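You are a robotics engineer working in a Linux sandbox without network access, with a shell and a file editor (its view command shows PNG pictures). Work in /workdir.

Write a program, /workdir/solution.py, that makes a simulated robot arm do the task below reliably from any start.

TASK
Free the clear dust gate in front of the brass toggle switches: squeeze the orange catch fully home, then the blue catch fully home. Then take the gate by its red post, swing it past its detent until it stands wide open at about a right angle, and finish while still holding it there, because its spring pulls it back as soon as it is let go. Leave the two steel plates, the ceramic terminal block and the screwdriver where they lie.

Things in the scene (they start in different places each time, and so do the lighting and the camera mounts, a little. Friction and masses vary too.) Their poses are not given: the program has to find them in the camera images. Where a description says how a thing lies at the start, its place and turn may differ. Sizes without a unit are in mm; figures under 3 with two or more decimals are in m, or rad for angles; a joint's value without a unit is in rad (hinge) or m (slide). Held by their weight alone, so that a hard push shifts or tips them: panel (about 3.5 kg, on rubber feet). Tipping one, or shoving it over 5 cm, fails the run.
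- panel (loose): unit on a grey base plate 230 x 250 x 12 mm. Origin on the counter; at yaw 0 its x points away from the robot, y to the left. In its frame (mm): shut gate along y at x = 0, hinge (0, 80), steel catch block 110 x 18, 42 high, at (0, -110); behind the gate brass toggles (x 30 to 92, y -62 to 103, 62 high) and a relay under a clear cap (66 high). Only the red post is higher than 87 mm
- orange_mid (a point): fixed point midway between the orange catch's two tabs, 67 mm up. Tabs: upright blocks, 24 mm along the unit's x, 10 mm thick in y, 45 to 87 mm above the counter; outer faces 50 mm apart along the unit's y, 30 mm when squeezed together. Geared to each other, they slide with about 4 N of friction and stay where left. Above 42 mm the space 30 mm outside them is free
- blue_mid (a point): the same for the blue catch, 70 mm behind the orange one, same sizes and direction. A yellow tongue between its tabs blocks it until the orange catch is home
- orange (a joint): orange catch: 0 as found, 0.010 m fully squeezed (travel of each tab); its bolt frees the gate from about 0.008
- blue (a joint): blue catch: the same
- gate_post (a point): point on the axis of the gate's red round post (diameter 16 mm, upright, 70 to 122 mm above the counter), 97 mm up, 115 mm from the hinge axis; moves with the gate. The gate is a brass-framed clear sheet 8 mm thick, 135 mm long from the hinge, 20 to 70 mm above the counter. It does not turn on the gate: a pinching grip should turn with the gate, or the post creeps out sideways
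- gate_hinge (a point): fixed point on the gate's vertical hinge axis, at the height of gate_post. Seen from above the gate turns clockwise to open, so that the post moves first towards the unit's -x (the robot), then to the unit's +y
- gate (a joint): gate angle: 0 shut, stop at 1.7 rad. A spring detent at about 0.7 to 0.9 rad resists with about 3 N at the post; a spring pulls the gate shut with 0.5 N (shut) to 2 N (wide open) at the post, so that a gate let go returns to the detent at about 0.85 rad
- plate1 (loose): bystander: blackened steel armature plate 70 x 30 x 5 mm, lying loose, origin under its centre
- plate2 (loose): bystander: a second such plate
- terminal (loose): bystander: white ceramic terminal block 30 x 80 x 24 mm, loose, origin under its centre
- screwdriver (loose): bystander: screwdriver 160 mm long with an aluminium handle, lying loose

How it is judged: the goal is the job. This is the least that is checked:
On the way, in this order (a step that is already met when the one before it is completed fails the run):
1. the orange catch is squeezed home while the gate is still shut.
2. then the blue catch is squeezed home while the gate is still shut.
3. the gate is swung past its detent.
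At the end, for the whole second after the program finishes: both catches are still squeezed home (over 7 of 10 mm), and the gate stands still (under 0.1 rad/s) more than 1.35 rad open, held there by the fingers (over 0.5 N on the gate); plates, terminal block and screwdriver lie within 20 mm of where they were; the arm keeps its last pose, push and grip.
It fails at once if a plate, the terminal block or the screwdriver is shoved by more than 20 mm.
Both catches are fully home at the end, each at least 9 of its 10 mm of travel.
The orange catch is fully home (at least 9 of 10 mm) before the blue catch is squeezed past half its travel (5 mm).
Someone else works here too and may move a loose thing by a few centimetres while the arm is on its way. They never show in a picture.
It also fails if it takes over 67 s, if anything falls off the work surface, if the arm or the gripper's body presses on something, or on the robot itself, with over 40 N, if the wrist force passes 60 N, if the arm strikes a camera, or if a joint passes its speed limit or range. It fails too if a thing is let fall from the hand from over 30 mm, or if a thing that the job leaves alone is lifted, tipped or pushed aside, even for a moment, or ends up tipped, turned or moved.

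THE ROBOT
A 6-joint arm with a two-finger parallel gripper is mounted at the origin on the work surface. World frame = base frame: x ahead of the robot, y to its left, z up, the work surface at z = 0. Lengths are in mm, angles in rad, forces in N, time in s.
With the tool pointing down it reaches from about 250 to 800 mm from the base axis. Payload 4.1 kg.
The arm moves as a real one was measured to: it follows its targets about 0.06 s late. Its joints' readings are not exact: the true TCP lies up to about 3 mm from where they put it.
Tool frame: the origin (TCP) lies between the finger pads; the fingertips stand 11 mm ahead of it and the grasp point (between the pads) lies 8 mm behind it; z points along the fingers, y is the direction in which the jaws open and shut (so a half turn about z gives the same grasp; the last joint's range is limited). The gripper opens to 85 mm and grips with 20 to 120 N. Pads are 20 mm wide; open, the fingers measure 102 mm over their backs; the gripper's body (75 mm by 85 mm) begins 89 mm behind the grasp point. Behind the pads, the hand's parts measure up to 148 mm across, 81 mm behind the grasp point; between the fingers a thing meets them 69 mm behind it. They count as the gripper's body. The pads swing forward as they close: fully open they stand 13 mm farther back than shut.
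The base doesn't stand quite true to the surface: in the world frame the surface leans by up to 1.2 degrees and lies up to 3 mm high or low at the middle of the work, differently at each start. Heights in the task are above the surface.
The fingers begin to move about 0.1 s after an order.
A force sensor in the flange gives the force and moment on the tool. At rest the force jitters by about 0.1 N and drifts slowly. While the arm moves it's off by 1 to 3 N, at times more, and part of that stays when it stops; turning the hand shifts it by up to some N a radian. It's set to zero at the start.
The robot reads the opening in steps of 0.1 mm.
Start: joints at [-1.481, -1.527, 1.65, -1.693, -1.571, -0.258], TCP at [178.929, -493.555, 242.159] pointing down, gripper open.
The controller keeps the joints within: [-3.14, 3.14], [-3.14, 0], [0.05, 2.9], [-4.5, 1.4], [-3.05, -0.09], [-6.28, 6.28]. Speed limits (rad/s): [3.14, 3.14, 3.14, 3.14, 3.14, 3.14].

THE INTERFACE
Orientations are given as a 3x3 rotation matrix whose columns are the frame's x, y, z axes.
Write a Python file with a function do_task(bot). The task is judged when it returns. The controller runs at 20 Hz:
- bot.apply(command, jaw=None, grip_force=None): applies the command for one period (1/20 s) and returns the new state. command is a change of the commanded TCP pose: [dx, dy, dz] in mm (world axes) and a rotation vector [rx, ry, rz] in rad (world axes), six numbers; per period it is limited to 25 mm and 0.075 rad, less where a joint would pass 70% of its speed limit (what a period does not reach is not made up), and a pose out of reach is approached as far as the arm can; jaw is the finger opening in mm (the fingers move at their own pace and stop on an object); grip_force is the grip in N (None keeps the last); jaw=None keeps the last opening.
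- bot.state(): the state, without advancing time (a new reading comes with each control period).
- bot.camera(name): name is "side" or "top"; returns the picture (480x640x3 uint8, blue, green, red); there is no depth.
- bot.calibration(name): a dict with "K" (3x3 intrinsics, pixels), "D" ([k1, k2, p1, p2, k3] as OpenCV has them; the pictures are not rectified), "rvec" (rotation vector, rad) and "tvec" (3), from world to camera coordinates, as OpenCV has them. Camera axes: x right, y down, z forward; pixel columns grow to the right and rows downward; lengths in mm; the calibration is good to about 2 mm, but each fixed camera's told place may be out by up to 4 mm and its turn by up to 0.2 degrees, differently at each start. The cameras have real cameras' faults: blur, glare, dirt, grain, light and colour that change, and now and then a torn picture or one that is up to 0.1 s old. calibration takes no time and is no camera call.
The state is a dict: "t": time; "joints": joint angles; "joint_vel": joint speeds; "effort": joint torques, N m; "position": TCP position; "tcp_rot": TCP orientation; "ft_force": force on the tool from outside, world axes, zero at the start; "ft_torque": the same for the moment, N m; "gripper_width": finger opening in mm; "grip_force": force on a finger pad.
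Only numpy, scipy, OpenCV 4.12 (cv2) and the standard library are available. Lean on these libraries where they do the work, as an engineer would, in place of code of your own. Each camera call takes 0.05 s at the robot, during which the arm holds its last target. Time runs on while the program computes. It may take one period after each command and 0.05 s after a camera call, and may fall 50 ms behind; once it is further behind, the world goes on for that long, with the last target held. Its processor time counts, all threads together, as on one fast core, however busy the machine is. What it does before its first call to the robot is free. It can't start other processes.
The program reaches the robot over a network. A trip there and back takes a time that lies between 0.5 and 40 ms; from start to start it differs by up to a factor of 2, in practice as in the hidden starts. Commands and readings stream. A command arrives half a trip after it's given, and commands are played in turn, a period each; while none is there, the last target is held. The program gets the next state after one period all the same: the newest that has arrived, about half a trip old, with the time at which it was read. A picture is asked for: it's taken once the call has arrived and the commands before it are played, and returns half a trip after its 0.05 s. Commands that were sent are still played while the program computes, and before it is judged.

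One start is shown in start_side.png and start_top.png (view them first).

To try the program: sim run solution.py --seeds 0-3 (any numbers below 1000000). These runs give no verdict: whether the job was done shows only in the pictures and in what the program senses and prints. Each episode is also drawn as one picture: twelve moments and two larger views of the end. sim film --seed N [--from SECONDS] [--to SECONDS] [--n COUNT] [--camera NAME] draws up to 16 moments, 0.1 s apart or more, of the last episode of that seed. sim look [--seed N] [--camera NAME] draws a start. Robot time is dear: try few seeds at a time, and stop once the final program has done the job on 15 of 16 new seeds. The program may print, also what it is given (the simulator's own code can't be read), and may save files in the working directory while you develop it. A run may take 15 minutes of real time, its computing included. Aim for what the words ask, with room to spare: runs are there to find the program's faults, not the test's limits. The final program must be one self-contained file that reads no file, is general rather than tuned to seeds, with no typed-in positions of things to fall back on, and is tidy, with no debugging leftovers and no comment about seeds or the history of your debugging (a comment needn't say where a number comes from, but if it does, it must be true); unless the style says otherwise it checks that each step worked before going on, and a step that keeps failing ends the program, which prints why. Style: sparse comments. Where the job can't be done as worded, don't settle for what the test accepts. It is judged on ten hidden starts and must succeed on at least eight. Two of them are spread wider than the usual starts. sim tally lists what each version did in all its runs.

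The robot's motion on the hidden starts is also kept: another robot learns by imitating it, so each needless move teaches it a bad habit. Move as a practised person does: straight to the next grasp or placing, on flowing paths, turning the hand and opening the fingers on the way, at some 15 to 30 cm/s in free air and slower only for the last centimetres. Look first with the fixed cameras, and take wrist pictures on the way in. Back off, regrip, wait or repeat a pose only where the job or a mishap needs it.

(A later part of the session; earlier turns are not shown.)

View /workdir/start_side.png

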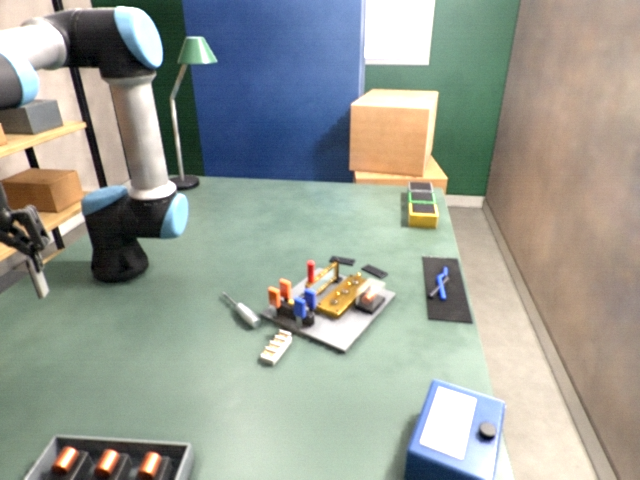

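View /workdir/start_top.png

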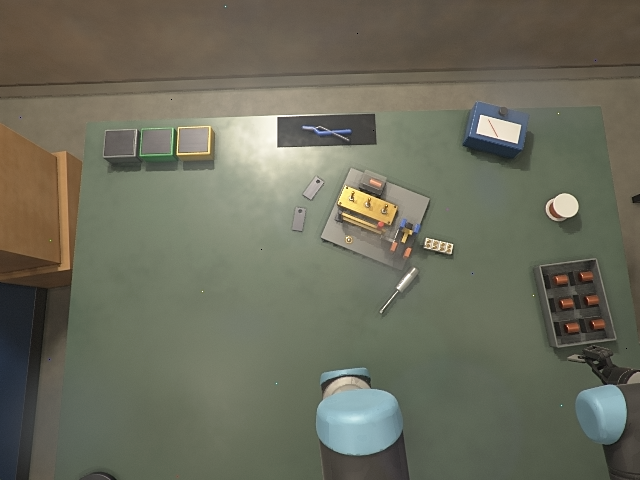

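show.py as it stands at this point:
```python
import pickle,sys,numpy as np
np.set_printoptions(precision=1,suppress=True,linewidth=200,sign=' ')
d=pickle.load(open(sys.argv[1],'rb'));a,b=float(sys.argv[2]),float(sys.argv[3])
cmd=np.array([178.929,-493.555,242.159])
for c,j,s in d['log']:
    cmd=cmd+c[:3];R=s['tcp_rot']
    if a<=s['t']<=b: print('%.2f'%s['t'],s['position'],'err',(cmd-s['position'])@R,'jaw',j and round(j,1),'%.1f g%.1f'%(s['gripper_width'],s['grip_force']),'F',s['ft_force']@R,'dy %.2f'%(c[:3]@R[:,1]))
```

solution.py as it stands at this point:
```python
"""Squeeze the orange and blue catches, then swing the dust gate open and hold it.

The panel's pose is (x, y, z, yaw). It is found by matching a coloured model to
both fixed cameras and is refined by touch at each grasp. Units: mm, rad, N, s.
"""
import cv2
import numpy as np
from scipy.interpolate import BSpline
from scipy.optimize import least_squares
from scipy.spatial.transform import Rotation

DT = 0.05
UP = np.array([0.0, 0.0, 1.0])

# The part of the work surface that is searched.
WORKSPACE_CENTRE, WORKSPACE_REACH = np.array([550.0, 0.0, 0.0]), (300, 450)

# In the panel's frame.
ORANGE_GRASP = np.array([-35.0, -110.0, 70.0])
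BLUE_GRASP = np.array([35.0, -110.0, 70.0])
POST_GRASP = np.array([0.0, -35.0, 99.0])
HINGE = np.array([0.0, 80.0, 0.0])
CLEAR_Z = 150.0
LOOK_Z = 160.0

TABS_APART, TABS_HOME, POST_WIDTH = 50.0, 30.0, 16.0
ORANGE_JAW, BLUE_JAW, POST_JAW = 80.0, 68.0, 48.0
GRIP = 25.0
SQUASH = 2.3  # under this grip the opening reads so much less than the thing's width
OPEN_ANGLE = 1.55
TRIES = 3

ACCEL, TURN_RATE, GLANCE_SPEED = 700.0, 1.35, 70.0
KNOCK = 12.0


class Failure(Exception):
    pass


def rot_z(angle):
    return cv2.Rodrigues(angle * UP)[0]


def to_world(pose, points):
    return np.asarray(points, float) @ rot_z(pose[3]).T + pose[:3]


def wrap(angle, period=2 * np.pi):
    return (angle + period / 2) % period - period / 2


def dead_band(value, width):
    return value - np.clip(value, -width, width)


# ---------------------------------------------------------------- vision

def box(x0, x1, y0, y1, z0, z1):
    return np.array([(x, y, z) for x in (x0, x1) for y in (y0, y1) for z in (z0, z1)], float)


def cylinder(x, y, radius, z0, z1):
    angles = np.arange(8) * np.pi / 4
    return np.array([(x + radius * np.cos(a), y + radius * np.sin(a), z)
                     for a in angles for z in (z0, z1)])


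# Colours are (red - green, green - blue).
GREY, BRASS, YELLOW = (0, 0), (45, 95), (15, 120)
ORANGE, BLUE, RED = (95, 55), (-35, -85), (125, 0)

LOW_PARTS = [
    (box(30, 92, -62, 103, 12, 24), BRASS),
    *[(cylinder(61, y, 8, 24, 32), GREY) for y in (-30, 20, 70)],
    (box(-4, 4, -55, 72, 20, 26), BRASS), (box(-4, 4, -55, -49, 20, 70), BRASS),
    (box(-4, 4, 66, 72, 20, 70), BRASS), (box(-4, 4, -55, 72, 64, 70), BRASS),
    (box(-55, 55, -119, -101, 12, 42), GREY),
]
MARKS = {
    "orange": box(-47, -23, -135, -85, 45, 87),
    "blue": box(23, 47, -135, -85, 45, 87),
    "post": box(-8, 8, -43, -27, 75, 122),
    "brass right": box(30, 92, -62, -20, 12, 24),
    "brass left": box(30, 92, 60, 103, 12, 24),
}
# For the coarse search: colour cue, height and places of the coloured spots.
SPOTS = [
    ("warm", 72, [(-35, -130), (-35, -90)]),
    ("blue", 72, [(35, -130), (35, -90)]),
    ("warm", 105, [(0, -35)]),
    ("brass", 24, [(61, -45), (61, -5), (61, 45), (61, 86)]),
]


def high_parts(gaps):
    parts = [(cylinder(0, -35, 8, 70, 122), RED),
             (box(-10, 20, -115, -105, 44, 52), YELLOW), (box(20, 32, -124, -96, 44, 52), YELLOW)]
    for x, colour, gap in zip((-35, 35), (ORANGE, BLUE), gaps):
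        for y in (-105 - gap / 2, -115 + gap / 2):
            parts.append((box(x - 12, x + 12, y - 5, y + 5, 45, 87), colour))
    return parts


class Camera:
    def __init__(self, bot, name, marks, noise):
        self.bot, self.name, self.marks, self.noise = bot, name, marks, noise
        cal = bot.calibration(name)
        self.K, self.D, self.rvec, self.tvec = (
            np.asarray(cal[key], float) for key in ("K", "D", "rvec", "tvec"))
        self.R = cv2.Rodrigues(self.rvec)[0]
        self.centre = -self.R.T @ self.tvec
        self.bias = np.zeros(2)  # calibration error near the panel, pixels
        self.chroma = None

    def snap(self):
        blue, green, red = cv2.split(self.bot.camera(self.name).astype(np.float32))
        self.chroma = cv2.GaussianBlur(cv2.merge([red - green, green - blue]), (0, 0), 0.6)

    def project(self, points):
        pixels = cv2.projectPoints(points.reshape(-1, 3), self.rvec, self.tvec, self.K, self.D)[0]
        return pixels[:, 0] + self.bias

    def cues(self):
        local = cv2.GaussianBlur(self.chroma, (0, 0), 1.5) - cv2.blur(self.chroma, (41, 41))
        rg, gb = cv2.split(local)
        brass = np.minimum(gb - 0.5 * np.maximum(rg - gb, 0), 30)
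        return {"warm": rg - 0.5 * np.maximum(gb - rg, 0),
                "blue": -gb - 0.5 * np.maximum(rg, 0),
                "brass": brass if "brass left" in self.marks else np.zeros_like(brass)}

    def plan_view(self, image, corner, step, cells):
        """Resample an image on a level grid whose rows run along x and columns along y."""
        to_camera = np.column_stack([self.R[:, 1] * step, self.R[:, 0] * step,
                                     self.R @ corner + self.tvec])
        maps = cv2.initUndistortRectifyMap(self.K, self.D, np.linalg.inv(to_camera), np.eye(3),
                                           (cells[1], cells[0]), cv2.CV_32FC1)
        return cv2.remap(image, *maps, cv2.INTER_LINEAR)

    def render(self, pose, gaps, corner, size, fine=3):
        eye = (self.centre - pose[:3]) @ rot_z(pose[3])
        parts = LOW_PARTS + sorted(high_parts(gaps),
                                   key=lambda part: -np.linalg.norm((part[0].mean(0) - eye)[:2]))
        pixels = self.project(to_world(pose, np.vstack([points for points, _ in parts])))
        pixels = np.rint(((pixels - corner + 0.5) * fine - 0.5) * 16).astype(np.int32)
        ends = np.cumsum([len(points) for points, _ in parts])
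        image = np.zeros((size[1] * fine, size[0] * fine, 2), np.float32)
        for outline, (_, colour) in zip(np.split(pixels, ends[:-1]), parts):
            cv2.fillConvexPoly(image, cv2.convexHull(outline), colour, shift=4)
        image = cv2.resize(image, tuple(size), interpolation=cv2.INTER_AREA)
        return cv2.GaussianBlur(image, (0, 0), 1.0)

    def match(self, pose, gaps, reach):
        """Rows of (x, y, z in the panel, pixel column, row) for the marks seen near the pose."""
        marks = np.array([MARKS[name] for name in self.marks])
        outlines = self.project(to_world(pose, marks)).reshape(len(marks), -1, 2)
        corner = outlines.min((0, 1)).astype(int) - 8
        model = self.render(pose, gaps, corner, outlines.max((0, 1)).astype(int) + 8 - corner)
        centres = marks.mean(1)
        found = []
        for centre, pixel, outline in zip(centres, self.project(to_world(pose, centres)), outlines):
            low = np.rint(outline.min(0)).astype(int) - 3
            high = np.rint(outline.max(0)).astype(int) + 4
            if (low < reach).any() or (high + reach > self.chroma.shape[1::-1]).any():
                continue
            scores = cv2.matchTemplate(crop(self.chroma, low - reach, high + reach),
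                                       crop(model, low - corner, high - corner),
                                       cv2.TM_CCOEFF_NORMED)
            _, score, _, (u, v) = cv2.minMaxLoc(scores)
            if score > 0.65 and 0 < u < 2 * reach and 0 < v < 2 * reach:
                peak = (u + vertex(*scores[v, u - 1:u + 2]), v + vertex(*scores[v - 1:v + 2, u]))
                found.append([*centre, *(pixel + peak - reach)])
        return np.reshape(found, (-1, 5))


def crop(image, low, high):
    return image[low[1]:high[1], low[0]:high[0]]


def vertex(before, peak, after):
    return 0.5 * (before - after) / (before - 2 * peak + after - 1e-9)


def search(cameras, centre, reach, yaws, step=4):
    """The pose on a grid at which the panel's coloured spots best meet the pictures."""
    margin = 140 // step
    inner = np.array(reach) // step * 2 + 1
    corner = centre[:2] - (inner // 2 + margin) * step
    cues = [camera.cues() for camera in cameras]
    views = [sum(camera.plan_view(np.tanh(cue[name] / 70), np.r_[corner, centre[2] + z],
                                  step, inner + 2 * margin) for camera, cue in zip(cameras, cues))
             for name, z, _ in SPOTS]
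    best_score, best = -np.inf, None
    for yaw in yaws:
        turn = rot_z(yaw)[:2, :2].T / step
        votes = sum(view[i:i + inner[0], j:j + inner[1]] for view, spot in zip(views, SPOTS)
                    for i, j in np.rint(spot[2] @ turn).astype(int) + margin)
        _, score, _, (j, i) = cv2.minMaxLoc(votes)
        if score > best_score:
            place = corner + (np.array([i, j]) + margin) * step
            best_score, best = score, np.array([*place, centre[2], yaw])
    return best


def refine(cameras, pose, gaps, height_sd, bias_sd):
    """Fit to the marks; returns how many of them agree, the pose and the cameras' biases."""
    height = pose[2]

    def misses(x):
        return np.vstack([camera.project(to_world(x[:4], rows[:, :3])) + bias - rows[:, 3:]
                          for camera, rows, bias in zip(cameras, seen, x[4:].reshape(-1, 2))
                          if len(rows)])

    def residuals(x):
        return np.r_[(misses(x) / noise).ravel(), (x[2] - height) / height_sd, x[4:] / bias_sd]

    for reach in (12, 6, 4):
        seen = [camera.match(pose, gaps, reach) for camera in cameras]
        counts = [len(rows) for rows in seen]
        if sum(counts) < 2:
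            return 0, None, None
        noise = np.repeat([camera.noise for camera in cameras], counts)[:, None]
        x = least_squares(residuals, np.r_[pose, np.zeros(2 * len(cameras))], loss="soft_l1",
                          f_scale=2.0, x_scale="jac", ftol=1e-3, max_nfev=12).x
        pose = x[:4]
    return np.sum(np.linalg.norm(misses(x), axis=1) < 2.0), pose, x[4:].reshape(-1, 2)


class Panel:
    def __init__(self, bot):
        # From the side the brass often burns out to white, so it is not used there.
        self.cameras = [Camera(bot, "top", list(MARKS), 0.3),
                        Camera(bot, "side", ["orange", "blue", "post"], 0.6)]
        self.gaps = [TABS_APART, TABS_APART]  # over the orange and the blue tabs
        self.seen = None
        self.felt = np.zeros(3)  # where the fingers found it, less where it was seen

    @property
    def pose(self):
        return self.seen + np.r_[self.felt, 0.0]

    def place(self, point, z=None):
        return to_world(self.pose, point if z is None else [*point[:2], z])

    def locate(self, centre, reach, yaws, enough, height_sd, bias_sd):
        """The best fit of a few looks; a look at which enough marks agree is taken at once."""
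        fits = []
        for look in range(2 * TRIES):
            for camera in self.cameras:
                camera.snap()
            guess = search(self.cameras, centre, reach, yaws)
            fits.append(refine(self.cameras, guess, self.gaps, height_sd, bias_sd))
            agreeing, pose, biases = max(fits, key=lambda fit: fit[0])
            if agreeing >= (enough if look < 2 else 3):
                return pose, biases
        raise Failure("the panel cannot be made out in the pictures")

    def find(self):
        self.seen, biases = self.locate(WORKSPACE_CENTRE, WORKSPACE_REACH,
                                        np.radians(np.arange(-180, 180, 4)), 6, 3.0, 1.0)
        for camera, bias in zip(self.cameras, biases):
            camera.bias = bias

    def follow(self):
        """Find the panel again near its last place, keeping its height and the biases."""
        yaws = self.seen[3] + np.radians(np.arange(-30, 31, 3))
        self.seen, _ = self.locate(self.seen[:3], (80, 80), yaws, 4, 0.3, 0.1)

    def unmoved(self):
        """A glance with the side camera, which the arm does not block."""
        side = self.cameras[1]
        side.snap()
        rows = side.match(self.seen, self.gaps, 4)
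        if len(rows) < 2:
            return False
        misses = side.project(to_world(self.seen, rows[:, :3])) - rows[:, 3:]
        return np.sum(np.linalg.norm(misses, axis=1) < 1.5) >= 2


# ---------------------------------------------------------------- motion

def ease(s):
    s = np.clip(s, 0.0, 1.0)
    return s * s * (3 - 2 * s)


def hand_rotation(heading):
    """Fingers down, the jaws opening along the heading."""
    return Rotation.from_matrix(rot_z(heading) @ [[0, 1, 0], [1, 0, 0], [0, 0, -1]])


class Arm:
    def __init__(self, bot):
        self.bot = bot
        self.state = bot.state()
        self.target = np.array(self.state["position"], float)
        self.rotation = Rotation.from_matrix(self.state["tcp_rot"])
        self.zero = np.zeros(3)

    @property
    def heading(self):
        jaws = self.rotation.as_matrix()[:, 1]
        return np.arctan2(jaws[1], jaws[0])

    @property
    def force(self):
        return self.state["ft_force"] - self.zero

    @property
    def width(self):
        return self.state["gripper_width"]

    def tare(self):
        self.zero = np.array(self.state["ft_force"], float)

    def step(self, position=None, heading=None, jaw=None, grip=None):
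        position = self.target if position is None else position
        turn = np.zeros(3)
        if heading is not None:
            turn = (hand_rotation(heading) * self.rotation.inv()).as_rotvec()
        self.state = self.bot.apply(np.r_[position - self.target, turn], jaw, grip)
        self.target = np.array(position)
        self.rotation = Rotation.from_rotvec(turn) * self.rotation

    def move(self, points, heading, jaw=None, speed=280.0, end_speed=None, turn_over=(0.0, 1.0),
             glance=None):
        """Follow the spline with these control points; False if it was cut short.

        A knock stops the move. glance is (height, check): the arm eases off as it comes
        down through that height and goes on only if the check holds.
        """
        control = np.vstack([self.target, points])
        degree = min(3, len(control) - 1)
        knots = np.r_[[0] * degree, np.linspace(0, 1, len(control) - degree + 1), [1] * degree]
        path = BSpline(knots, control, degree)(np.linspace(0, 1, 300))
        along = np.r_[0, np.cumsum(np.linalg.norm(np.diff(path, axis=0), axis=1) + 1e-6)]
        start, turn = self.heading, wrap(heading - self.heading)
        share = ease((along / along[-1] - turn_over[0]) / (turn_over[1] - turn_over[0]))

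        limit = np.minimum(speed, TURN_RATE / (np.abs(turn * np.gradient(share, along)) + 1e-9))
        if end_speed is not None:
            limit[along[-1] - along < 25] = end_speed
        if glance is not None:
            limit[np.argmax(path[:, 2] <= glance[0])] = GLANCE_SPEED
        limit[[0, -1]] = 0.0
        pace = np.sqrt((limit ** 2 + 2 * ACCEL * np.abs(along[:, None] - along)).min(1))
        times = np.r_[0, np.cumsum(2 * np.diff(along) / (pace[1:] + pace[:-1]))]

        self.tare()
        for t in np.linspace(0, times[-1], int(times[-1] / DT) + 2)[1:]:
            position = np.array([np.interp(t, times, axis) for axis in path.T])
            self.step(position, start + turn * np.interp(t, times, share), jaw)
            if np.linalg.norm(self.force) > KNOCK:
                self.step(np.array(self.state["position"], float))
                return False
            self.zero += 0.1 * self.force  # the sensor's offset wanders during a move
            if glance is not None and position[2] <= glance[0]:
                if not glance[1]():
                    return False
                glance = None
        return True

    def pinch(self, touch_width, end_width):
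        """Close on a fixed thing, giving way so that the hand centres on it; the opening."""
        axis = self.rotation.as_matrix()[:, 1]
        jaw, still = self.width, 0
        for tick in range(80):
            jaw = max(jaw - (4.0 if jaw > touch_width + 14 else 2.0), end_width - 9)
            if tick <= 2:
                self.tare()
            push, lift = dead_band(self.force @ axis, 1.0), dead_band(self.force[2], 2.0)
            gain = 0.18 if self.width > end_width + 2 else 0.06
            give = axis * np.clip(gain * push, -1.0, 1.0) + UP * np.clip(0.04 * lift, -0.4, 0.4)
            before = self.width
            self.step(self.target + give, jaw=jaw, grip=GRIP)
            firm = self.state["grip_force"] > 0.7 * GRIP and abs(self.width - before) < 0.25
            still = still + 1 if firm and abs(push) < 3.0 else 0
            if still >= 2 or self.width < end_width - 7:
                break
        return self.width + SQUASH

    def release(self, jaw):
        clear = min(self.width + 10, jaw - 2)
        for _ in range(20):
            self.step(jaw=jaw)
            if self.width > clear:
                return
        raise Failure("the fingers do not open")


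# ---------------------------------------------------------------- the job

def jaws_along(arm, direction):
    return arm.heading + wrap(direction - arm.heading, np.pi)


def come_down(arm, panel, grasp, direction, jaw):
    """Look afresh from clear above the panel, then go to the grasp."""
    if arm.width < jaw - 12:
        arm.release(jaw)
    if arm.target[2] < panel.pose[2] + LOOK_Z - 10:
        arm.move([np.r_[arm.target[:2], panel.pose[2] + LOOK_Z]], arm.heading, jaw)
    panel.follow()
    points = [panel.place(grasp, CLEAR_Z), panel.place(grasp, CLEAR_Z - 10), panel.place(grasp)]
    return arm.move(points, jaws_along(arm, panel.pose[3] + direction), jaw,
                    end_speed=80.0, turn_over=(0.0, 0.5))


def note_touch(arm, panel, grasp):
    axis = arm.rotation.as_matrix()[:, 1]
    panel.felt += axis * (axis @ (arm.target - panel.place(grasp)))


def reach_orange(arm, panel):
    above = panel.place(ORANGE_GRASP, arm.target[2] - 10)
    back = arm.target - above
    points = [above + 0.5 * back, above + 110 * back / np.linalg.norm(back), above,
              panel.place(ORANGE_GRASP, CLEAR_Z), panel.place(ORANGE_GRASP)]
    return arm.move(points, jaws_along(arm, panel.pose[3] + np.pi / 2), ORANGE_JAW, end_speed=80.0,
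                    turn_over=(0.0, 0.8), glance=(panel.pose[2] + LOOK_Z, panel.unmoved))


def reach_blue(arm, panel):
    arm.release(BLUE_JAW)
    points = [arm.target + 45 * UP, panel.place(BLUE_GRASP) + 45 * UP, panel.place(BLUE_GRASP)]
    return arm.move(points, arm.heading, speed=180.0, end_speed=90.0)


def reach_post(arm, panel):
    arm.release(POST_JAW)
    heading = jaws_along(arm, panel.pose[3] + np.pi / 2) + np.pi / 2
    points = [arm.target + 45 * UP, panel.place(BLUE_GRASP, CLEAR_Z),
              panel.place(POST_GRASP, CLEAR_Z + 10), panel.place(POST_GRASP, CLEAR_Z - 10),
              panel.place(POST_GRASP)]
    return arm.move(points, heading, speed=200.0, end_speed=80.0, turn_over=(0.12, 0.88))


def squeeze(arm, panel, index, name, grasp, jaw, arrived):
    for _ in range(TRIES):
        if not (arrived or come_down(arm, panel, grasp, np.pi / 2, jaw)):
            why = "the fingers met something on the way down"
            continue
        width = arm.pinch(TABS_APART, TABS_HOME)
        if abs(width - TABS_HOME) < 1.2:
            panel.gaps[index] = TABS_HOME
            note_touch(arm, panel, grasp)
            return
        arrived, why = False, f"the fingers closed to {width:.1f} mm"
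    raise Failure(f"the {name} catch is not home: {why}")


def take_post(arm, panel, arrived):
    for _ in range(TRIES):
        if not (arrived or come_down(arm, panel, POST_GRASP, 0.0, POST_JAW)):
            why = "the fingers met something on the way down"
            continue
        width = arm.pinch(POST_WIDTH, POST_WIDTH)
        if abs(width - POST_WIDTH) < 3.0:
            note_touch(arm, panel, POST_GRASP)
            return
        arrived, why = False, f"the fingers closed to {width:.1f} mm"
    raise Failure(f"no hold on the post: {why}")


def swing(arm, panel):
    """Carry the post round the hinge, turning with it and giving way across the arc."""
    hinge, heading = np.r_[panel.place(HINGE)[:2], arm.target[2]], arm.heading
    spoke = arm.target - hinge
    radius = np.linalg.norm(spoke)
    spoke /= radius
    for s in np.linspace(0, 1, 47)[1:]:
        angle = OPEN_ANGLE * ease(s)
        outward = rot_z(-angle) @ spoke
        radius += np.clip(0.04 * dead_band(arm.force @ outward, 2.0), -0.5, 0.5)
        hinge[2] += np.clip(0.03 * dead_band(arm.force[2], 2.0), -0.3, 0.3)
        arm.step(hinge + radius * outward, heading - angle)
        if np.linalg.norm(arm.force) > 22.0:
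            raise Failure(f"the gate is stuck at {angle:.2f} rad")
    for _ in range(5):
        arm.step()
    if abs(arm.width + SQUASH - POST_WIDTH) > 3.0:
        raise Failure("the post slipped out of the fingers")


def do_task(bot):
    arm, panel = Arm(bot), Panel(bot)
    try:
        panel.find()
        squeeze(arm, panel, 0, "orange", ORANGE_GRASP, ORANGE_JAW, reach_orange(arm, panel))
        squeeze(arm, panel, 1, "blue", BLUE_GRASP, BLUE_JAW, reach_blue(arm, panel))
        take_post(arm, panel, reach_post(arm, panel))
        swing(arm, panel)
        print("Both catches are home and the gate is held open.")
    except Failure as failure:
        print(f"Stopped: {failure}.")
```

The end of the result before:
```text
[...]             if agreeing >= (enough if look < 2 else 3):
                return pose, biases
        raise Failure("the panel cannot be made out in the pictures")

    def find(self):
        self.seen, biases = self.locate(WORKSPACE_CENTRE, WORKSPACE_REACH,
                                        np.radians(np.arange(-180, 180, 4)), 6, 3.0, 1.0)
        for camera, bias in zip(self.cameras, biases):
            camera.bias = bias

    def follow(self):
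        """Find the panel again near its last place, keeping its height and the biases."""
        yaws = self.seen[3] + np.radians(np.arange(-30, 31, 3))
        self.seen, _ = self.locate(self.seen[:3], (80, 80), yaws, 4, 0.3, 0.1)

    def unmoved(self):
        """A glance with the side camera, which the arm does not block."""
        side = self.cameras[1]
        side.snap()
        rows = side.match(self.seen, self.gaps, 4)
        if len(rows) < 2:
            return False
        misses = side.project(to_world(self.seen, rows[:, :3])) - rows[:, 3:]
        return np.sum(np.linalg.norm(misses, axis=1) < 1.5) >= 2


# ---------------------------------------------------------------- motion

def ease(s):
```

```bash
cd /workdir; python3 - <<'E'
s=open('solution.py').read()
a="""    panel.follow()
    points = [panel.place(grasp, CLEAR_Z)"""
assert s.count(a)==1
s=s.replace(a,"""    try:
        panel.follow()
    except Failure:
        arm.move([arm.target + [0.0, -180.0, 30.0]], arm.heading)  # out of the top camera's way
        panel.follow()
    points = [panel.place(grasp, CLEAR_Z)""")
open('solution.py','w').write(s)
E
python3 mkdev.py "c0=_b.camera; _b.camera=lambda n: c0(n)*0+255 if n=='side' else c0(n)"; sim run dev.py --seeds 6 | grep -v drawn
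for off in "[-30,0,0]" "[0,-20,0]"; do
python3 mkdev.py "f0=Panel.find
    def f1(s):
        f0(s); s.seen=np.r_[to_world(s.seen,$off),s.seen[3]]
    Panel.find=f1; Panel.unmoved=lambda s:True"; sim run dev.py --seeds 3 | grep -v drawn; done; python3 show.py data/r_522653.pkl 2.6 3.4
```

```text
seed 6: ran (14.97 s, 0.29 s of it while the program computed)
  peaks (forces smoothed over 0.04 s; joint_speed as a share of its limit): {'wrist_N': 10.42, 'joint_speed': 0.41}
  printed:
    find 0.00-0.66  (array([519.8,   6.5,   0. ]), 7.8)
    unmoved 2.96-3.04 False (array([519.8,   6.5,   0. ]), 7.8)
    move 0.66-3.04 False 
    follow 3.04-3.26  (array([520. ,   6.6,   0. ]), 8.3)
    pinch 4.16-5.46 29.906 
    note_touch 5.46-5.46  [-0.   1.4  0. ]
    pinch 6.71-7.91 29.906 
    note_touch 7.91-7.91  [-0.  0.  0.]
    pinch 10.11-10.96 16.745 
    note_touch 10.96-10.96  [-0.  0.  0.]
    swing 10.96-13.51  (array([3.7, 5. , 6.8]), 14.4)
    Both catches are home and the gate is held open.
    data/r_548894.pkl
1 run
seed 3: ran (17.5 s, 0.19 s of it while the program computed)
  peaks (forces smoothed over 0.04 s; joint_speed as a share of its limit): {'wrist_N': 11.23, 'joint_speed': 0.4}
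  printed:
    find 0.00-0.26  (array([574.8, -73.6,  -0.4]), -24.6)
    pinch 3.16-4.46 24.77 
    follow 5.46-5.68  (array([575.1, -73.2,  -0.4]), -24.7)
    pinch 6.63-7.93 29.585 
    note_touch 7.93-7.93  [ 0.  -0.8  0. ]
    pinch 9.18-10.38 29.692 
    note_touch 10.38-10.38  [ 0.  -0.1  0. ]
    pinch 12.58-13.48 16.637999999999998 
    note_touch 13.48-13.48  [-2.4 -0.1  0. ]
    swing 13.48-16.03  (array([4.5, 5.1, 4.5]), 14.3)
    Both catches are home and the gate is held open.
    data/r_522653.pkl
1 run
seed 3: stopped at 3.01 s: the force at the wrist passed 60 N (3.01 s, 0.12 s of it while the program computed)
  peaks (forces smoothed over 0.04 s; joint_speed as a share of its limit): {'wrist_N': 63.41, 'joint_speed': 0.19}
  printed:
    find 0.00-0.26  (array([574.8, -73.6,  -0.4]), -24.6)
1 run
2.61 [ 469.8 -147.3  137.3] err [-0.2 -0.4 14.9] jaw 80.0 80.0 g0.0 F [-0.6  0.  -0.3] dy -0.25
2.66 [ 469.9 -147.1  127.3] err [-0.2 -0.3 14.9] jaw 80.0 80.0 g0.0 F [-0.5  0.6  1.1] dy -0.14
2.71 [ 469.9 -146.8  116.9] err [-0.1 -0.1 12.8] jaw 80.0 80.0 g0.0 F [-0.7  0.4  1.5] dy -0.07
2.76 [ 469.8 -146.7  107.7] err [ 0.1 -0.  10.2] jaw 80.0 80.0 g0.0 F [-0.8  0.3  0.5] dy -0.03
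2.81 [ 469.8 -146.6  100.3] err [ 0.2 -0.   7.6] jaw 80.0 80.0 g0.0 F [-0.   1.   1.3] dy -0.01
2.86 [ 469.7 -146.5   94.6] err [ 0.2  0.   5.9] jaw 80.0 80.0 g0.0 F [-0.2  0.5  0.7] dy -0.01
2.91 [ 469.8 -146.6   90.2] err [ 0.2  0.   5.5] jaw 80.0 80.0 g0.0 F [-0.9  0.8  1.5] dy -0.00
2.96 [ 469.9 -146.6   86.3] err [ 0.1  0.   5.5] jaw 80.0 80.0 g0.0 F [-0.1  0.2  0.8] dy -0.00
3.01 [ 469.9 -146.6   82.4] err [ 0.  -0.   5.6] jaw 80.0 80.0 g0.0 F [-0.4  0.9  0.9] dy -0.00
3.06 [ 470.  -146.6   78.5] err [-0.   0.   5.4] jaw 80.0 80.0 g0.0 F [-1.1  0.5  0.7] dy -0.00
3.11 [ 469.9 -146.6   74.8] err [ 0.  -0.   3.7] jaw 80.0 80.0 g0.0 F [-0.5  0.3  1.7] dy -0.00
3.16 [ 469.8 -146.6   71.9] err [ 0.1  0.   2.3] jaw 80.0 80.0 g0.0 F [-0.8  0.8  1.2] dy 0.00
3.21 [ 469.9 -146.6   70.2] err [ 0.1  0.   0.6] jaw 76.0 80.0 g0.0 F [-0.3  0.7  0.9] dy 0.00
3.26 [ 469.8 -146.6   69.5] err [ 0.2  0.  -0.1] jaw 72.0 80.0 g0.0 F [-0.4  1.   0.5] dy 0.00
3.31 [ 469.9 -146.6   69.5] err [ 0.1  0.  -0.1] jaw 68.0 77.6 g0.0 F [-0.6  0.9  0.3] dy 0.00
3.36 [ 469.9 -146.6   69.5] err [ 0.   0.  -0.1] jaw 64.0 73.6 g0.0 F [-0.4  1.1  0.7] dy 0.00
```

```bash
cd /workdir; python3 -m pyflakes solution.py 2>&1 | head; awk 'length>101' solution.py; sim run solution.py --seeds 1000-1007 | grep -v printed; sim run solution.py --seeds 1008-1015 | grep -v printed
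```

```bash
cd /workdir; sed -n '1,55p;/^def ease/,$p' solution.py
```

```text
seed 1000: ran (14.68 s, 0.08 s of it while the program computed)
  peaks (forces smoothed over 0.04 s; joint_speed as a share of its limit): {'wrist_N': 9.86, 'joint_speed': 0.41}
    Both catches are home and the gate is held open.
seed 1001: ran (14.8 s, 0.05 s of it while the program computed)
  peaks (forces smoothed over 0.04 s; joint_speed as a share of its limit): {'wrist_N': 9.4, 'joint_speed': 0.48}
    Both catches are home and the gate is held open.
seed 1002: ran (13.54 s, 0.08 s of it while the program computed)
  peaks (forces smoothed over 0.04 s; joint_speed as a share of its limit): {'wrist_N': 12.03, 'joint_speed': 0.4}
    Both catches are home and the gate is held open.
seed 1003: ran (14.25 s, 0.09 s of it while the program computed)
  peaks (forces smoothed over 0.04 s; joint_speed as a share of its limit): {'wrist_N': 12.88, 'joint_speed': 0.41}
    Both catches are home and the gate is held open.
seed 1004: ran (14.2 s, 0.13 s of it while the program computed)
  peaks (forces smoothed over 0.04 s; joint_speed as a share of its limit): {'wrist_N': 9.24, 'joint_speed': 0.55}
    Both catches are home and the gate is held open.
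seed 1005: ran (14.06 s, 0.12 s of it while the program computed)
  peaks (forces smoothed over 0.04 s; joint_speed as a share of its limit): {'wrist_N': 10.69, 'joint_speed': 0.4}
    Both catches are home and the gate is held open.
seed 1006: ran (14.0 s, 0.05 s of it while the program computed)
  peaks (forces smoothed over 0.04 s; joint_speed as a share of its limit): {'wrist_N': 10.78, 'joint_speed': 0.4}
    Both catches are home and the gate is held open.
seed 1007: ran (14.48 s, 0.13 s of it while the program computed)
  peaks (forces smoothed over 0.04 s; joint_speed as a share of its limit): {'wrist_N': 9.85, 'joint_speed': 0.4}
    Both catches are home and the gate is held open.
seed 1000 drawn, picture: /workdir/pics/film_45_1000.png
seed 1001 drawn, picture: /workdir/pics/film_45_1001.png
seed 1002 drawn, picture: /workdir/pics/film_45_1002.png
seed 1003 drawn, picture: /workdir/pics/film_45_1003.png
seed 1004 drawn, picture: /workdir/pics/film_45_1004.png
seed 1005 drawn, picture: /workdir/pics/film_45_1005.png
seed 1006 drawn, picture: /workdir/pics/film_45_1006.png
seed 1007 drawn, picture: /workdir/pics/film_45_1007.png
8 run
seed 1008: ran (14.06 s, 0.05 s of it while the program computed)
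  peaks (forces smoothed over 0.04 s; joint_speed as a share of its limit): {'wrist_N': 9.97, 'joint_speed': 0.4}
    Both catches are home and the gate is held open.
seed 1009: ran (13.89 s)
  peaks (forces smoothed over 0.04 s; joint_speed as a share of its limit): {'wrist_N': 12.49, 'joint_speed': 0.4}
    Both catches are home and the gate is held open.
seed 1010: ran (14.07 s, 0.16 s of it while the program computed)
  peaks (forces smoothed over 0.04 s; joint_speed as a share of its limit): {'wrist_N': 10.43, 'joint_speed': 0.41}
    Both catches are home and the gate is held open.
seed 1011: ran (14.4 s, 0.09 s of it while the program computed)
  peaks (forces smoothed over 0.04 s; joint_speed as a share of its limit): {'wrist_N': 8.73, 'joint_speed': 0.41}
    Both catches are home and the gate is held open.
seed 1012: ran (14.5 s, 0.08 s of it while the program computed)
  peaks (forces smoothed over 0.04 s; joint_speed as a share of its limit): {'wrist_N': 9.61, 'joint_speed': 0.5}
    Both catches are home and the gate is held open.
seed 1013: ran (14.38 s, 0.12 s of it while the program computed)
  peaks (forces smoothed over 0.04 s; joint_speed as a share of its limit): {'wrist_N': 11.3, 'joint_speed': 0.4}
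    Both catches are home and the gate is held open.
seed 1014: ran (13.96 s, 0.09 s of it while the program computed)
  peaks (forces smoothed over 0.04 s; joint_speed as a share of its limit): {'wrist_N': 11.67, 'joint_speed': 0.4}
    Both catches are home and the gate is held open.
seed 1015: ran (14.84 s, 0.1 s of it while the program computed)
  peaks (forces smoothed over 0.04 s; joint_speed as a share of its limit): {'wrist_N': 11.03, 'joint_speed': 0.4}
    Both catches are home and the gate is held open.
seed 1008 drawn, picture: /workdir/pics/film_53_1008.png
seed 1009 drawn, picture: /workdir/pics/film_53_1009.png
seed 1010 drawn, picture: /workdir/pics/film_53_1010.png
seed 1011 drawn, picture: /workdir/pics/film_53_1011.png
seed 1012 drawn, picture: /workdir/pics/film_53_1012.png
seed 1013 drawn, picture: /workdir/pics/film_53_1013.png
seed 1014 drawn, picture: /workdir/pics/film_53_1014.png
seed 1015 drawn, picture: /workdir/pics/film_53_1015.png
8 run
```

```text
"""Squeeze the orange and blue catches, then swing the dust gate open and hold it.

The panel's pose is (x, y, z, yaw). It is found by matching a coloured model to
both fixed cameras and is refined by touch at each grasp. Units: mm, rad, N, s.
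"""
import cv2
import numpy as np
from scipy.interpolate import BSpline
from scipy.optimize import least_squares
from scipy.spatial.transform import Rotation

DT = 0.05
UP = np.array([0.0, 0.0, 1.0])

# The part of the work surface that is searched.
WORKSPACE_CENTRE, WORKSPACE_REACH = np.array([550.0, 0.0, 0.0]), (300, 450)

# In the panel's frame.
ORANGE_GRASP = np.array([-35.0, -110.0, 70.0])
BLUE_GRASP = np.array([35.0, -110.0, 70.0])
POST_GRASP = np.array([0.0, -35.0, 99.0])
HINGE = np.array([0.0, 80.0, 0.0])
CLEAR_Z = 150.0
LOOK_Z = 160.0

TABS_APART, TABS_HOME, POST_WIDTH = 50.0, 30.0, 16.0
ORANGE_JAW, BLUE_JAW, POST_JAW = 80.0, 68.0, 48.0
GRIP = 25.0
SQUASH = 2.3  # under this grip the opening reads so much less than the thing's width
OPEN_ANGLE = 1.55
TRIES = 3

ACCEL, TURN_RATE, GLANCE_SPEED = 700.0, 1.35, 70.0
KNOCK = 12.0


class Failure(Exception):
    pass


def rot_z(angle):
    return cv2.Rodrigues(angle * UP)[0]


def to_world(pose, points):
    return np.asarray(points, float) @ rot_z(pose[3]).T + pose[:3]


def wrap(angle, period=2 * np.pi):
    return (angle + period / 2) % period - period / 2


def dead_band(value, width):
    return value - np.clip(value, -width, width)

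def ease(s):
    s = np.clip(s, 0.0, 1.0)
    return s * s * (3 - 2 * s)


def hand_rotation(heading):
    """Fingers down, the jaws opening along the heading."""
    return Rotation.from_matrix(rot_z(heading) @ [[0, 1, 0], [1, 0, 0], [0, 0, -1]])


class Arm:
    def __init__(self, bot):
        self.bot = bot
        self.state = bot.state()
        self.target = np.array(self.state["position"], float)
        self.rotation = Rotation.from_matrix(self.state["tcp_rot"])
        self.zero = np.zeros(3)

    @property
    def heading(self):
        jaws = self.rotation.as_matrix()[:, 1]
        return np.arctan2(jaws[1], jaws[0])

    @property
    def force(self):
        return self.state["ft_force"] - self.zero

    @property
    def width(self):
        return self.state["gripper_width"]

    def tare(self):
        self.zero = np.array(self.state["ft_force"], float)

    def step(self, position=None, heading=None, jaw=None, grip=None):
        position = self.target if position is None else position
        turn = np.zeros(3)
        if heading is not None:
            turn = (hand_rotation(heading) * self.rotation.inv()).as_rotvec()
        self.state = self.bot.apply(np.r_[position - self.target, turn], jaw, grip)
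        self.target = np.array(position)
        self.rotation = Rotation.from_rotvec(turn) * self.rotation

    def move(self, points, heading, jaw=None, speed=280.0, end_speed=None, turn_over=(0.0, 1.0),
             glance=None):
        """Follow the spline with these control points; False if it was cut short.

        A knock stops the move. glance is (height, check): the arm eases off as it comes
        down through that height and goes on only if the check holds.
        """
        control = np.vstack([self.target, points])
        degree = min(3, len(control) - 1)
        knots = np.r_[[0] * degree, np.linspace(0, 1, len(control) - degree + 1), [1] * degree]
        path = BSpline(knots, control, degree)(np.linspace(0, 1, 300))
        along = np.r_[0, np.cumsum(np.linalg.norm(np.diff(path, axis=0), axis=1) + 1e-6)]
        start, turn = self.heading, wrap(heading - self.heading)
        share = ease((along / along[-1] - turn_over[0]) / (turn_over[1] - turn_over[0]))

        limit = np.minimum(speed, TURN_RATE / (np.abs(turn * np.gradient(share, along)) + 1e-9))
        if end_speed is not None:
            limit[along[-1] - along < 25] = end_speed
        if glance is not None:
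            limit[np.argmax(path[:, 2] <= glance[0])] = GLANCE_SPEED
        limit[[0, -1]] = 0.0
        pace = np.sqrt((limit ** 2 + 2 * ACCEL * np.abs(along[:, None] - along)).min(1))
        times = np.r_[0, np.cumsum(2 * np.diff(along) / (pace[1:] + pace[:-1]))]

        self.tare()
        for t in np.linspace(0, times[-1], int(times[-1] / DT) + 2)[1:]:
            position = np.array([np.interp(t, times, axis) for axis in path.T])
            self.step(position, start + turn * np.interp(t, times, share), jaw)
            if np.linalg.norm(self.force) > KNOCK:
                self.step(np.array(self.state["position"], float))
                return False
            self.zero += 0.1 * self.force  # the sensor's offset wanders during a move
            if glance is not None and position[2] <= glance[0]:
                if not glance[1]():
                    return False
                glance = None
        return True

    def pinch(self, touch_width, end_width):
        """Close on a fixed thing, giving way so that the hand centres on it; the opening."""
        axis = self.rotation.as_matrix()[:, 1]
        jaw, still = self.width, 0
        for tick in range(80):
            jaw = max(jaw - (4.0 if jaw > touch_width + 14 else 2.0), end_width - 9)
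            if tick <= 2:
                self.tare()
            push, lift = dead_band(self.force @ axis, 1.0), dead_band(self.force[2], 2.0)
            gain = 0.18 if self.width > end_width + 2 else 0.06
            give = axis * np.clip(gain * push, -1.0, 1.0) + UP * np.clip(0.04 * lift, -0.4, 0.4)
            before = self.width
            self.step(self.target + give, jaw=jaw, grip=GRIP)
            firm = self.state["grip_force"] > 0.7 * GRIP and abs(self.width - before) < 0.25
            still = still + 1 if firm and abs(push) < 3.0 else 0
            if still >= 2 or self.width < end_width - 7:
                break
        return self.width + SQUASH

    def release(self, jaw):
        clear = min(self.width + 10, jaw - 2)
        for _ in range(20):
            self.step(jaw=jaw)
            if self.width > clear:
                return
        raise Failure("the fingers do not open")


# ---------------------------------------------------------------- the job

def jaws_along(arm, direction):
    return arm.heading + wrap(direction - arm.heading, np.pi)


def come_down(arm, panel, grasp, direction, jaw):
    """Look afresh from clear above the panel, then go to the grasp."""
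    if arm.width < jaw - 12:
        arm.release(jaw)
    if arm.target[2] < panel.pose[2] + LOOK_Z - 10:
        arm.move([np.r_[arm.target[:2], panel.pose[2] + LOOK_Z]], arm.heading, jaw)
    try:
        panel.follow()
    except Failure:
        arm.move([arm.target + [0.0, -180.0, 30.0]], arm.heading)  # out of the top camera's way
        panel.follow()
    points = [panel.place(grasp, CLEAR_Z), panel.place(grasp, CLEAR_Z - 10), panel.place(grasp)]
    return arm.move(points, jaws_along(arm, panel.pose[3] + direction), jaw,
                    end_speed=80.0, turn_over=(0.0, 0.5))


def note_touch(arm, panel, grasp):
    axis = arm.rotation.as_matrix()[:, 1]
    panel.felt += axis * (axis @ (arm.target - panel.place(grasp)))


def reach_orange(arm, panel):
    above = panel.place(ORANGE_GRASP, arm.target[2] - 10)
    back = arm.target - above
    points = [above + 0.5 * back, above + 110 * back / np.linalg.norm(back), above,
              panel.place(ORANGE_GRASP, CLEAR_Z), panel.place(ORANGE_GRASP)]
    return arm.move(points, jaws_along(arm, panel.pose[3] + np.pi / 2), ORANGE_JAW, end_speed=80.0,
                    turn_over=(0.0, 0.8), glance=(panel.pose[2] + LOOK_Z, panel.unmoved))


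def reach_blue(arm, panel):
    arm.release(BLUE_JAW)
    points = [arm.target + 45 * UP, panel.place(BLUE_GRASP) + 45 * UP, panel.place(BLUE_GRASP)]
    return arm.move(points, arm.heading, speed=180.0, end_speed=90.0)


def reach_post(arm, panel):
    arm.release(POST_JAW)
    heading = jaws_along(arm, panel.pose[3] + np.pi / 2) + np.pi / 2
    points = [arm.target + 45 * UP, panel.place(BLUE_GRASP, CLEAR_Z),
              panel.place(POST_GRASP, CLEAR_Z + 10), panel.place(POST_GRASP, CLEAR_Z - 10),
              panel.place(POST_GRASP)]
    return arm.move(points, heading, speed=200.0, end_speed=80.0, turn_over=(0.12, 0.88))


def squeeze(arm, panel, index, name, grasp, jaw, arrived):
    for _ in range(TRIES):
        if not (arrived or come_down(arm, panel, grasp, np.pi / 2, jaw)):
            why = "the fingers met something on the way down"
            continue
        width = arm.pinch(TABS_APART, TABS_HOME)
        if abs(width - TABS_HOME) < 1.2:
            panel.gaps[index] = TABS_HOME
            note_touch(arm, panel, grasp)
            return
        arrived, why = False, f"the fingers closed to {width:.1f} mm"
    raise Failure(f"the {name} catch is not home: {why}")


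def take_post(arm, panel, arrived):
    for _ in range(TRIES):
        if not (arrived or come_down(arm, panel, POST_GRASP, 0.0, POST_JAW)):
            why = "the fingers met something on the way down"
            continue
        width = arm.pinch(POST_WIDTH, POST_WIDTH)
        if abs(width - POST_WIDTH) < 3.0:
            note_touch(arm, panel, POST_GRASP)
            return
        arrived, why = False, f"the fingers closed to {width:.1f} mm"
    raise Failure(f"no hold on the post: {why}")


def swing(arm, panel):
    """Carry the post round the hinge, turning with it and giving way across the arc."""
    hinge, heading = np.r_[panel.place(HINGE)[:2], arm.target[2]], arm.heading
    spoke = arm.target - hinge
    radius = np.linalg.norm(spoke)
    spoke /= radius
    for s in np.linspace(0, 1, 47)[1:]:
        angle = OPEN_ANGLE * ease(s)
        outward = rot_z(-angle) @ spoke
        radius += np.clip(0.04 * dead_band(arm.force @ outward, 2.0), -0.5, 0.5)
        hinge[2] += np.clip(0.03 * dead_band(arm.force[2], 2.0), -0.3, 0.3)
        arm.step(hinge + radius * outward, heading - angle)
        if np.linalg.norm(arm.force) > 22.0:
            raise Failure(f"the gate is stuck at {angle:.2f} rad")
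    for _ in range(5):
        arm.step()
    if abs(arm.width + SQUASH - POST_WIDTH) > 3.0:
        raise Failure("the post slipped out of the fingers")


def do_task(bot):
    arm, panel = Arm(bot), Panel(bot)
    try:
        panel.find()
        squeeze(arm, panel, 0, "orange", ORANGE_GRASP, ORANGE_JAW, reach_orange(arm, panel))
        squeeze(arm, panel, 1, "blue", BLUE_GRASP, BLUE_JAW, reach_blue(arm, panel))
        take_post(arm, panel, reach_post(arm, panel))
        swing(arm, panel)
        print("Both catches are home and the gate is held open.")
    except Failure as failure:
        print(f"Stopped: {failure}.")
```

```bash
cd /workdir; python3 -c "
import cv2,glob,numpy as np
T=[]
for f in sorted(glob.glob('pics/film_*_10[01]?.png'),key=lambda f:f[-8:]):
    m=cv2.imread(f);T.append(cv2.resize(np.hstack([m[675+110:675+330,190:430],m[675+130:675+350,790:1030]]),None,fx=1.35,fy=1.35,interpolation=cv2.INTER_CUBIC))
T+=[T[0]*0]*2
cv2.imwrite('z.png',np.vstack([np.hstack(T[i:i+3]) for i in range(0,18,3)]))"; sim tally
```

View /workdir/z.png

```text
version 1, probe.py: 2 runs, on seeds 0-1; peak wrist force 0 N, highest fall 0 mm, largest shift of a thing to be left alone 0 mm
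version 2, probe.py: 16 runs, on seeds 2-17; peak wrist force 0 N, highest fall 0 mm, largest shift of a thing to be left alone 0 mm
version 3, dev.py: 2 runs, on seeds 0-1; peak wrist force 19 N, highest fall 0 mm, largest shift of a thing to be left alone 0 mm
version 4, dev.py: 3 runs, on seeds 2-4; peak wrist force 14 N, highest fall 0 mm, largest shift of a thing to be left alone 0 mm
version 5, dev.py: 8 runs, on seeds 5-12; peak wrist force 12 N, highest fall 0 mm, largest shift of a thing to be left alone 0 mm
version 6, dev.py: 3 runs, on seeds 1,14-15; peak wrist force 10 N, highest fall 0 mm, largest shift of a thing to be left alone 0 mm
version 7, dev.py: 1 runs, on seeds 6; peak wrist force 10 N, highest fall 0 mm, largest shift of a thing to be left alone 0 mm
version 8, dev.py: 1 runs, on seeds 3; peak wrist force 11 N, highest fall 0 mm, largest shift of a thing to be left alone 0 mm
version 9, dev.py: 1 runs, on seeds 3; peak wrist force 63 N, highest fall 0 mm, largest shift of a thing to be left alone 0 mm
version 10, solution.py as it stands: 16 runs, on seeds 1000-1015; peak wrist force 13 N, highest fall 0 mm, largest shift of a thing to be left alone 1 mm
```

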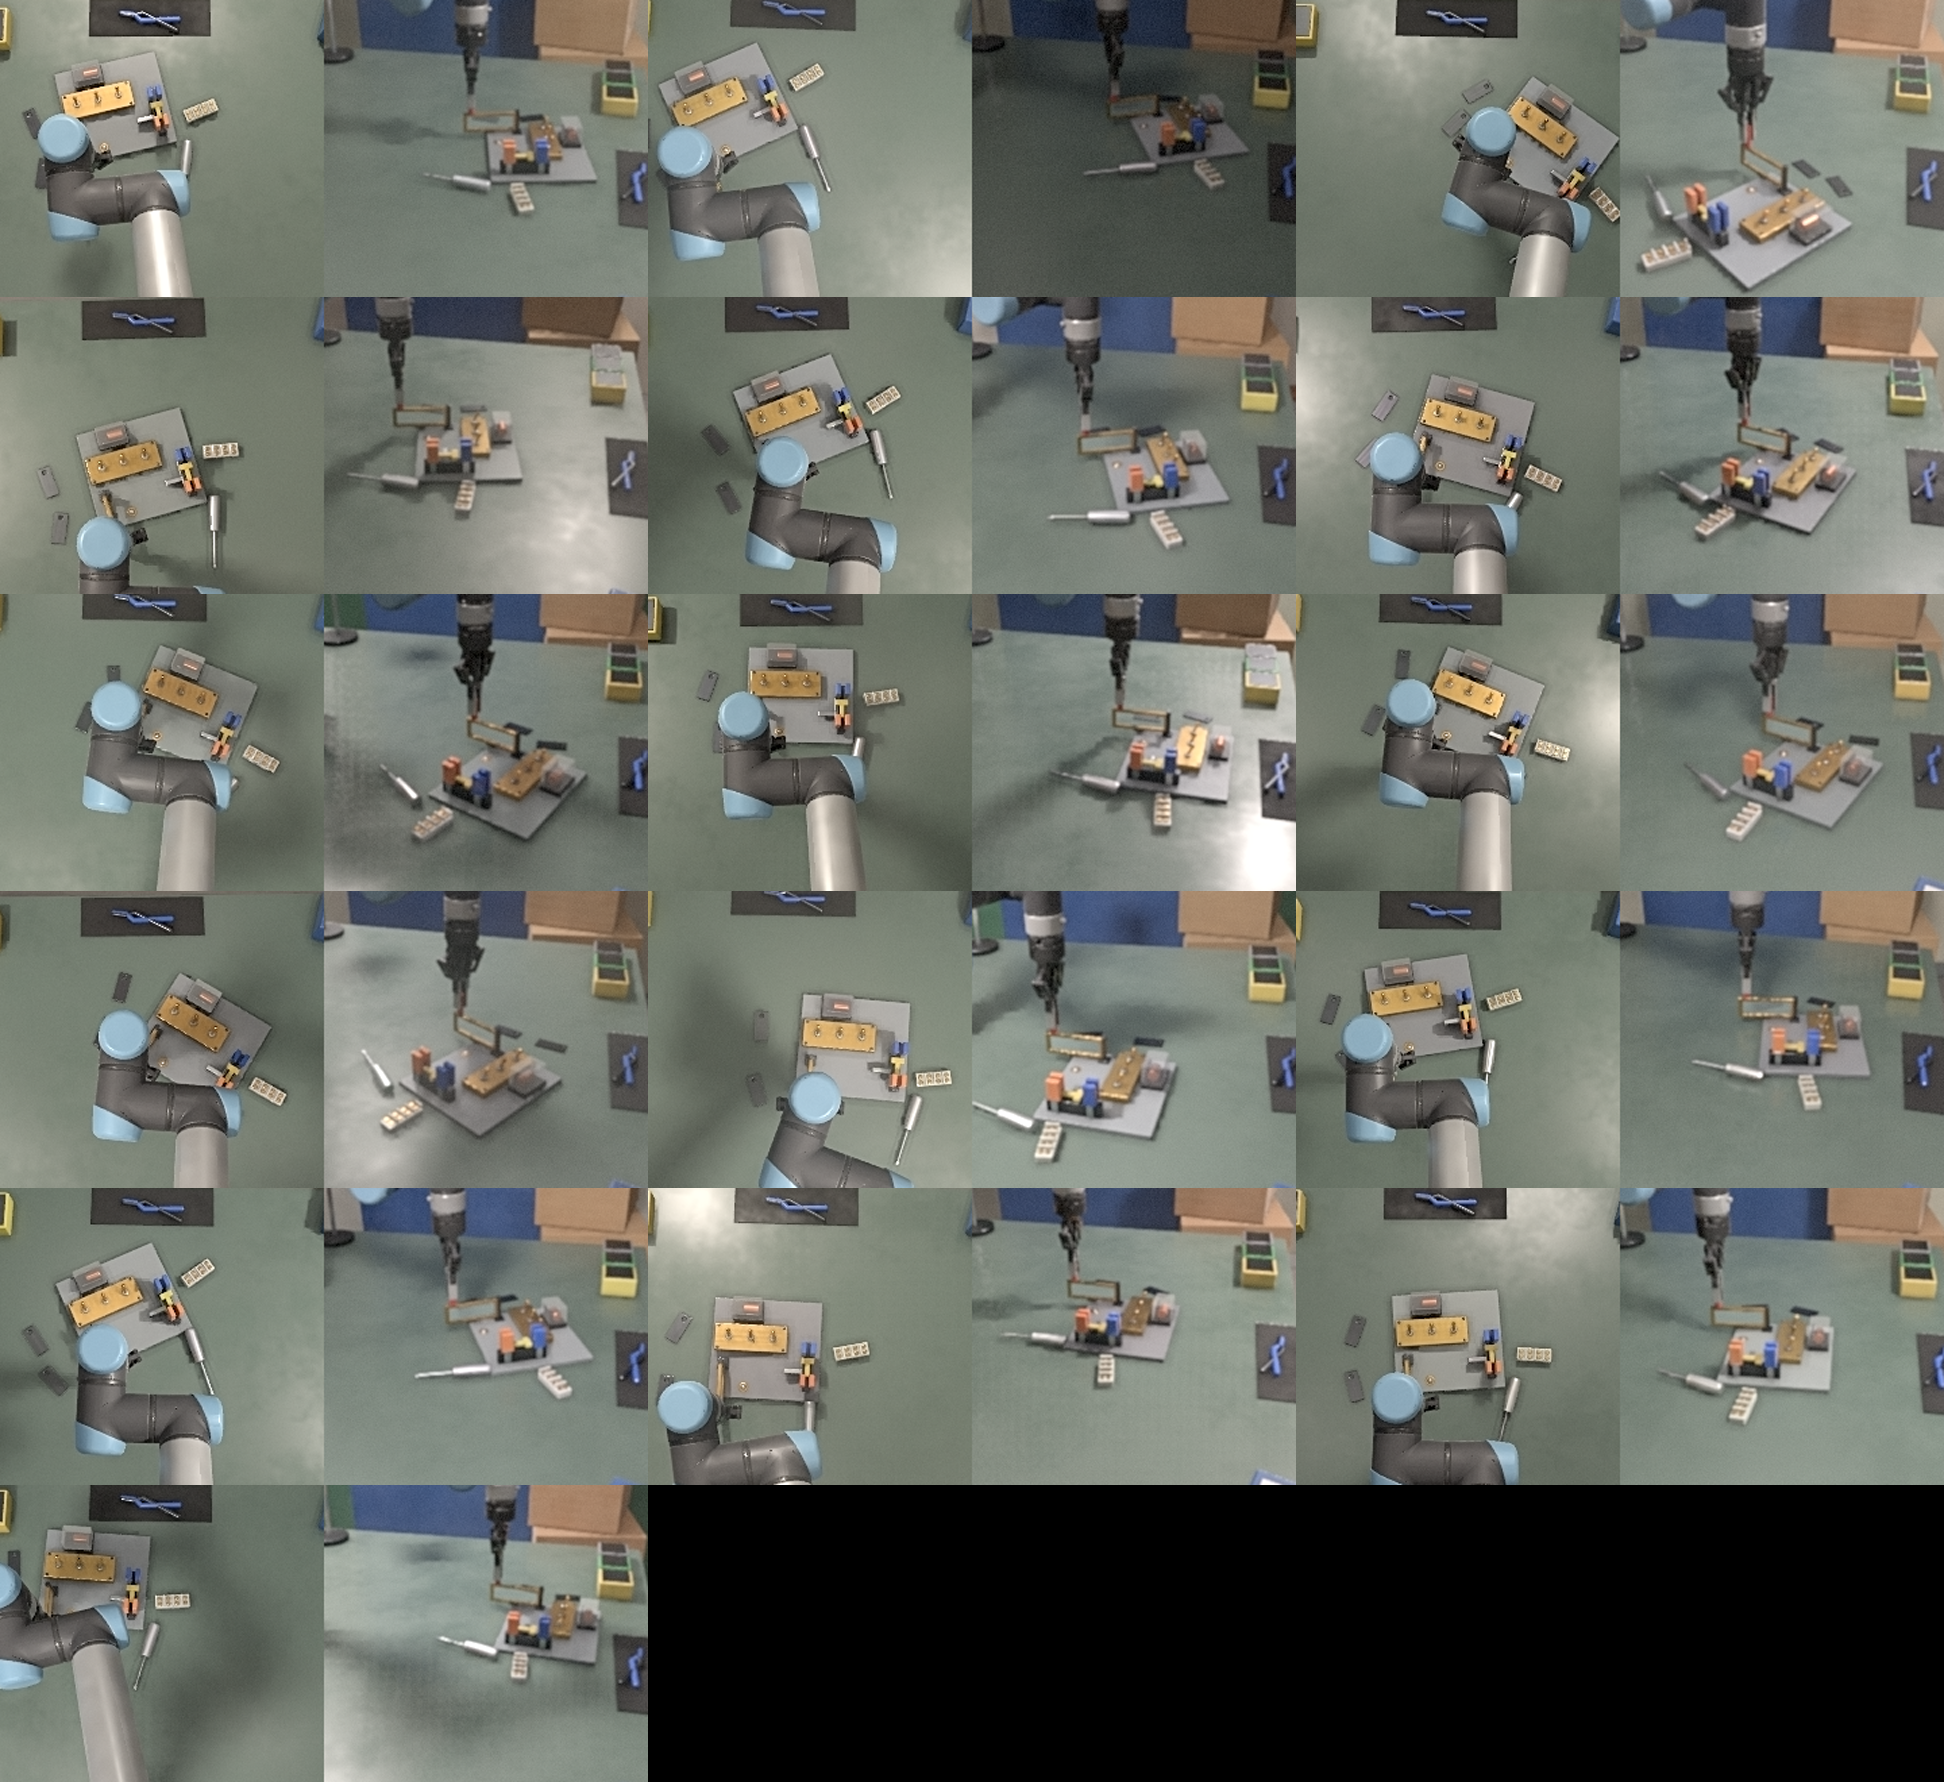

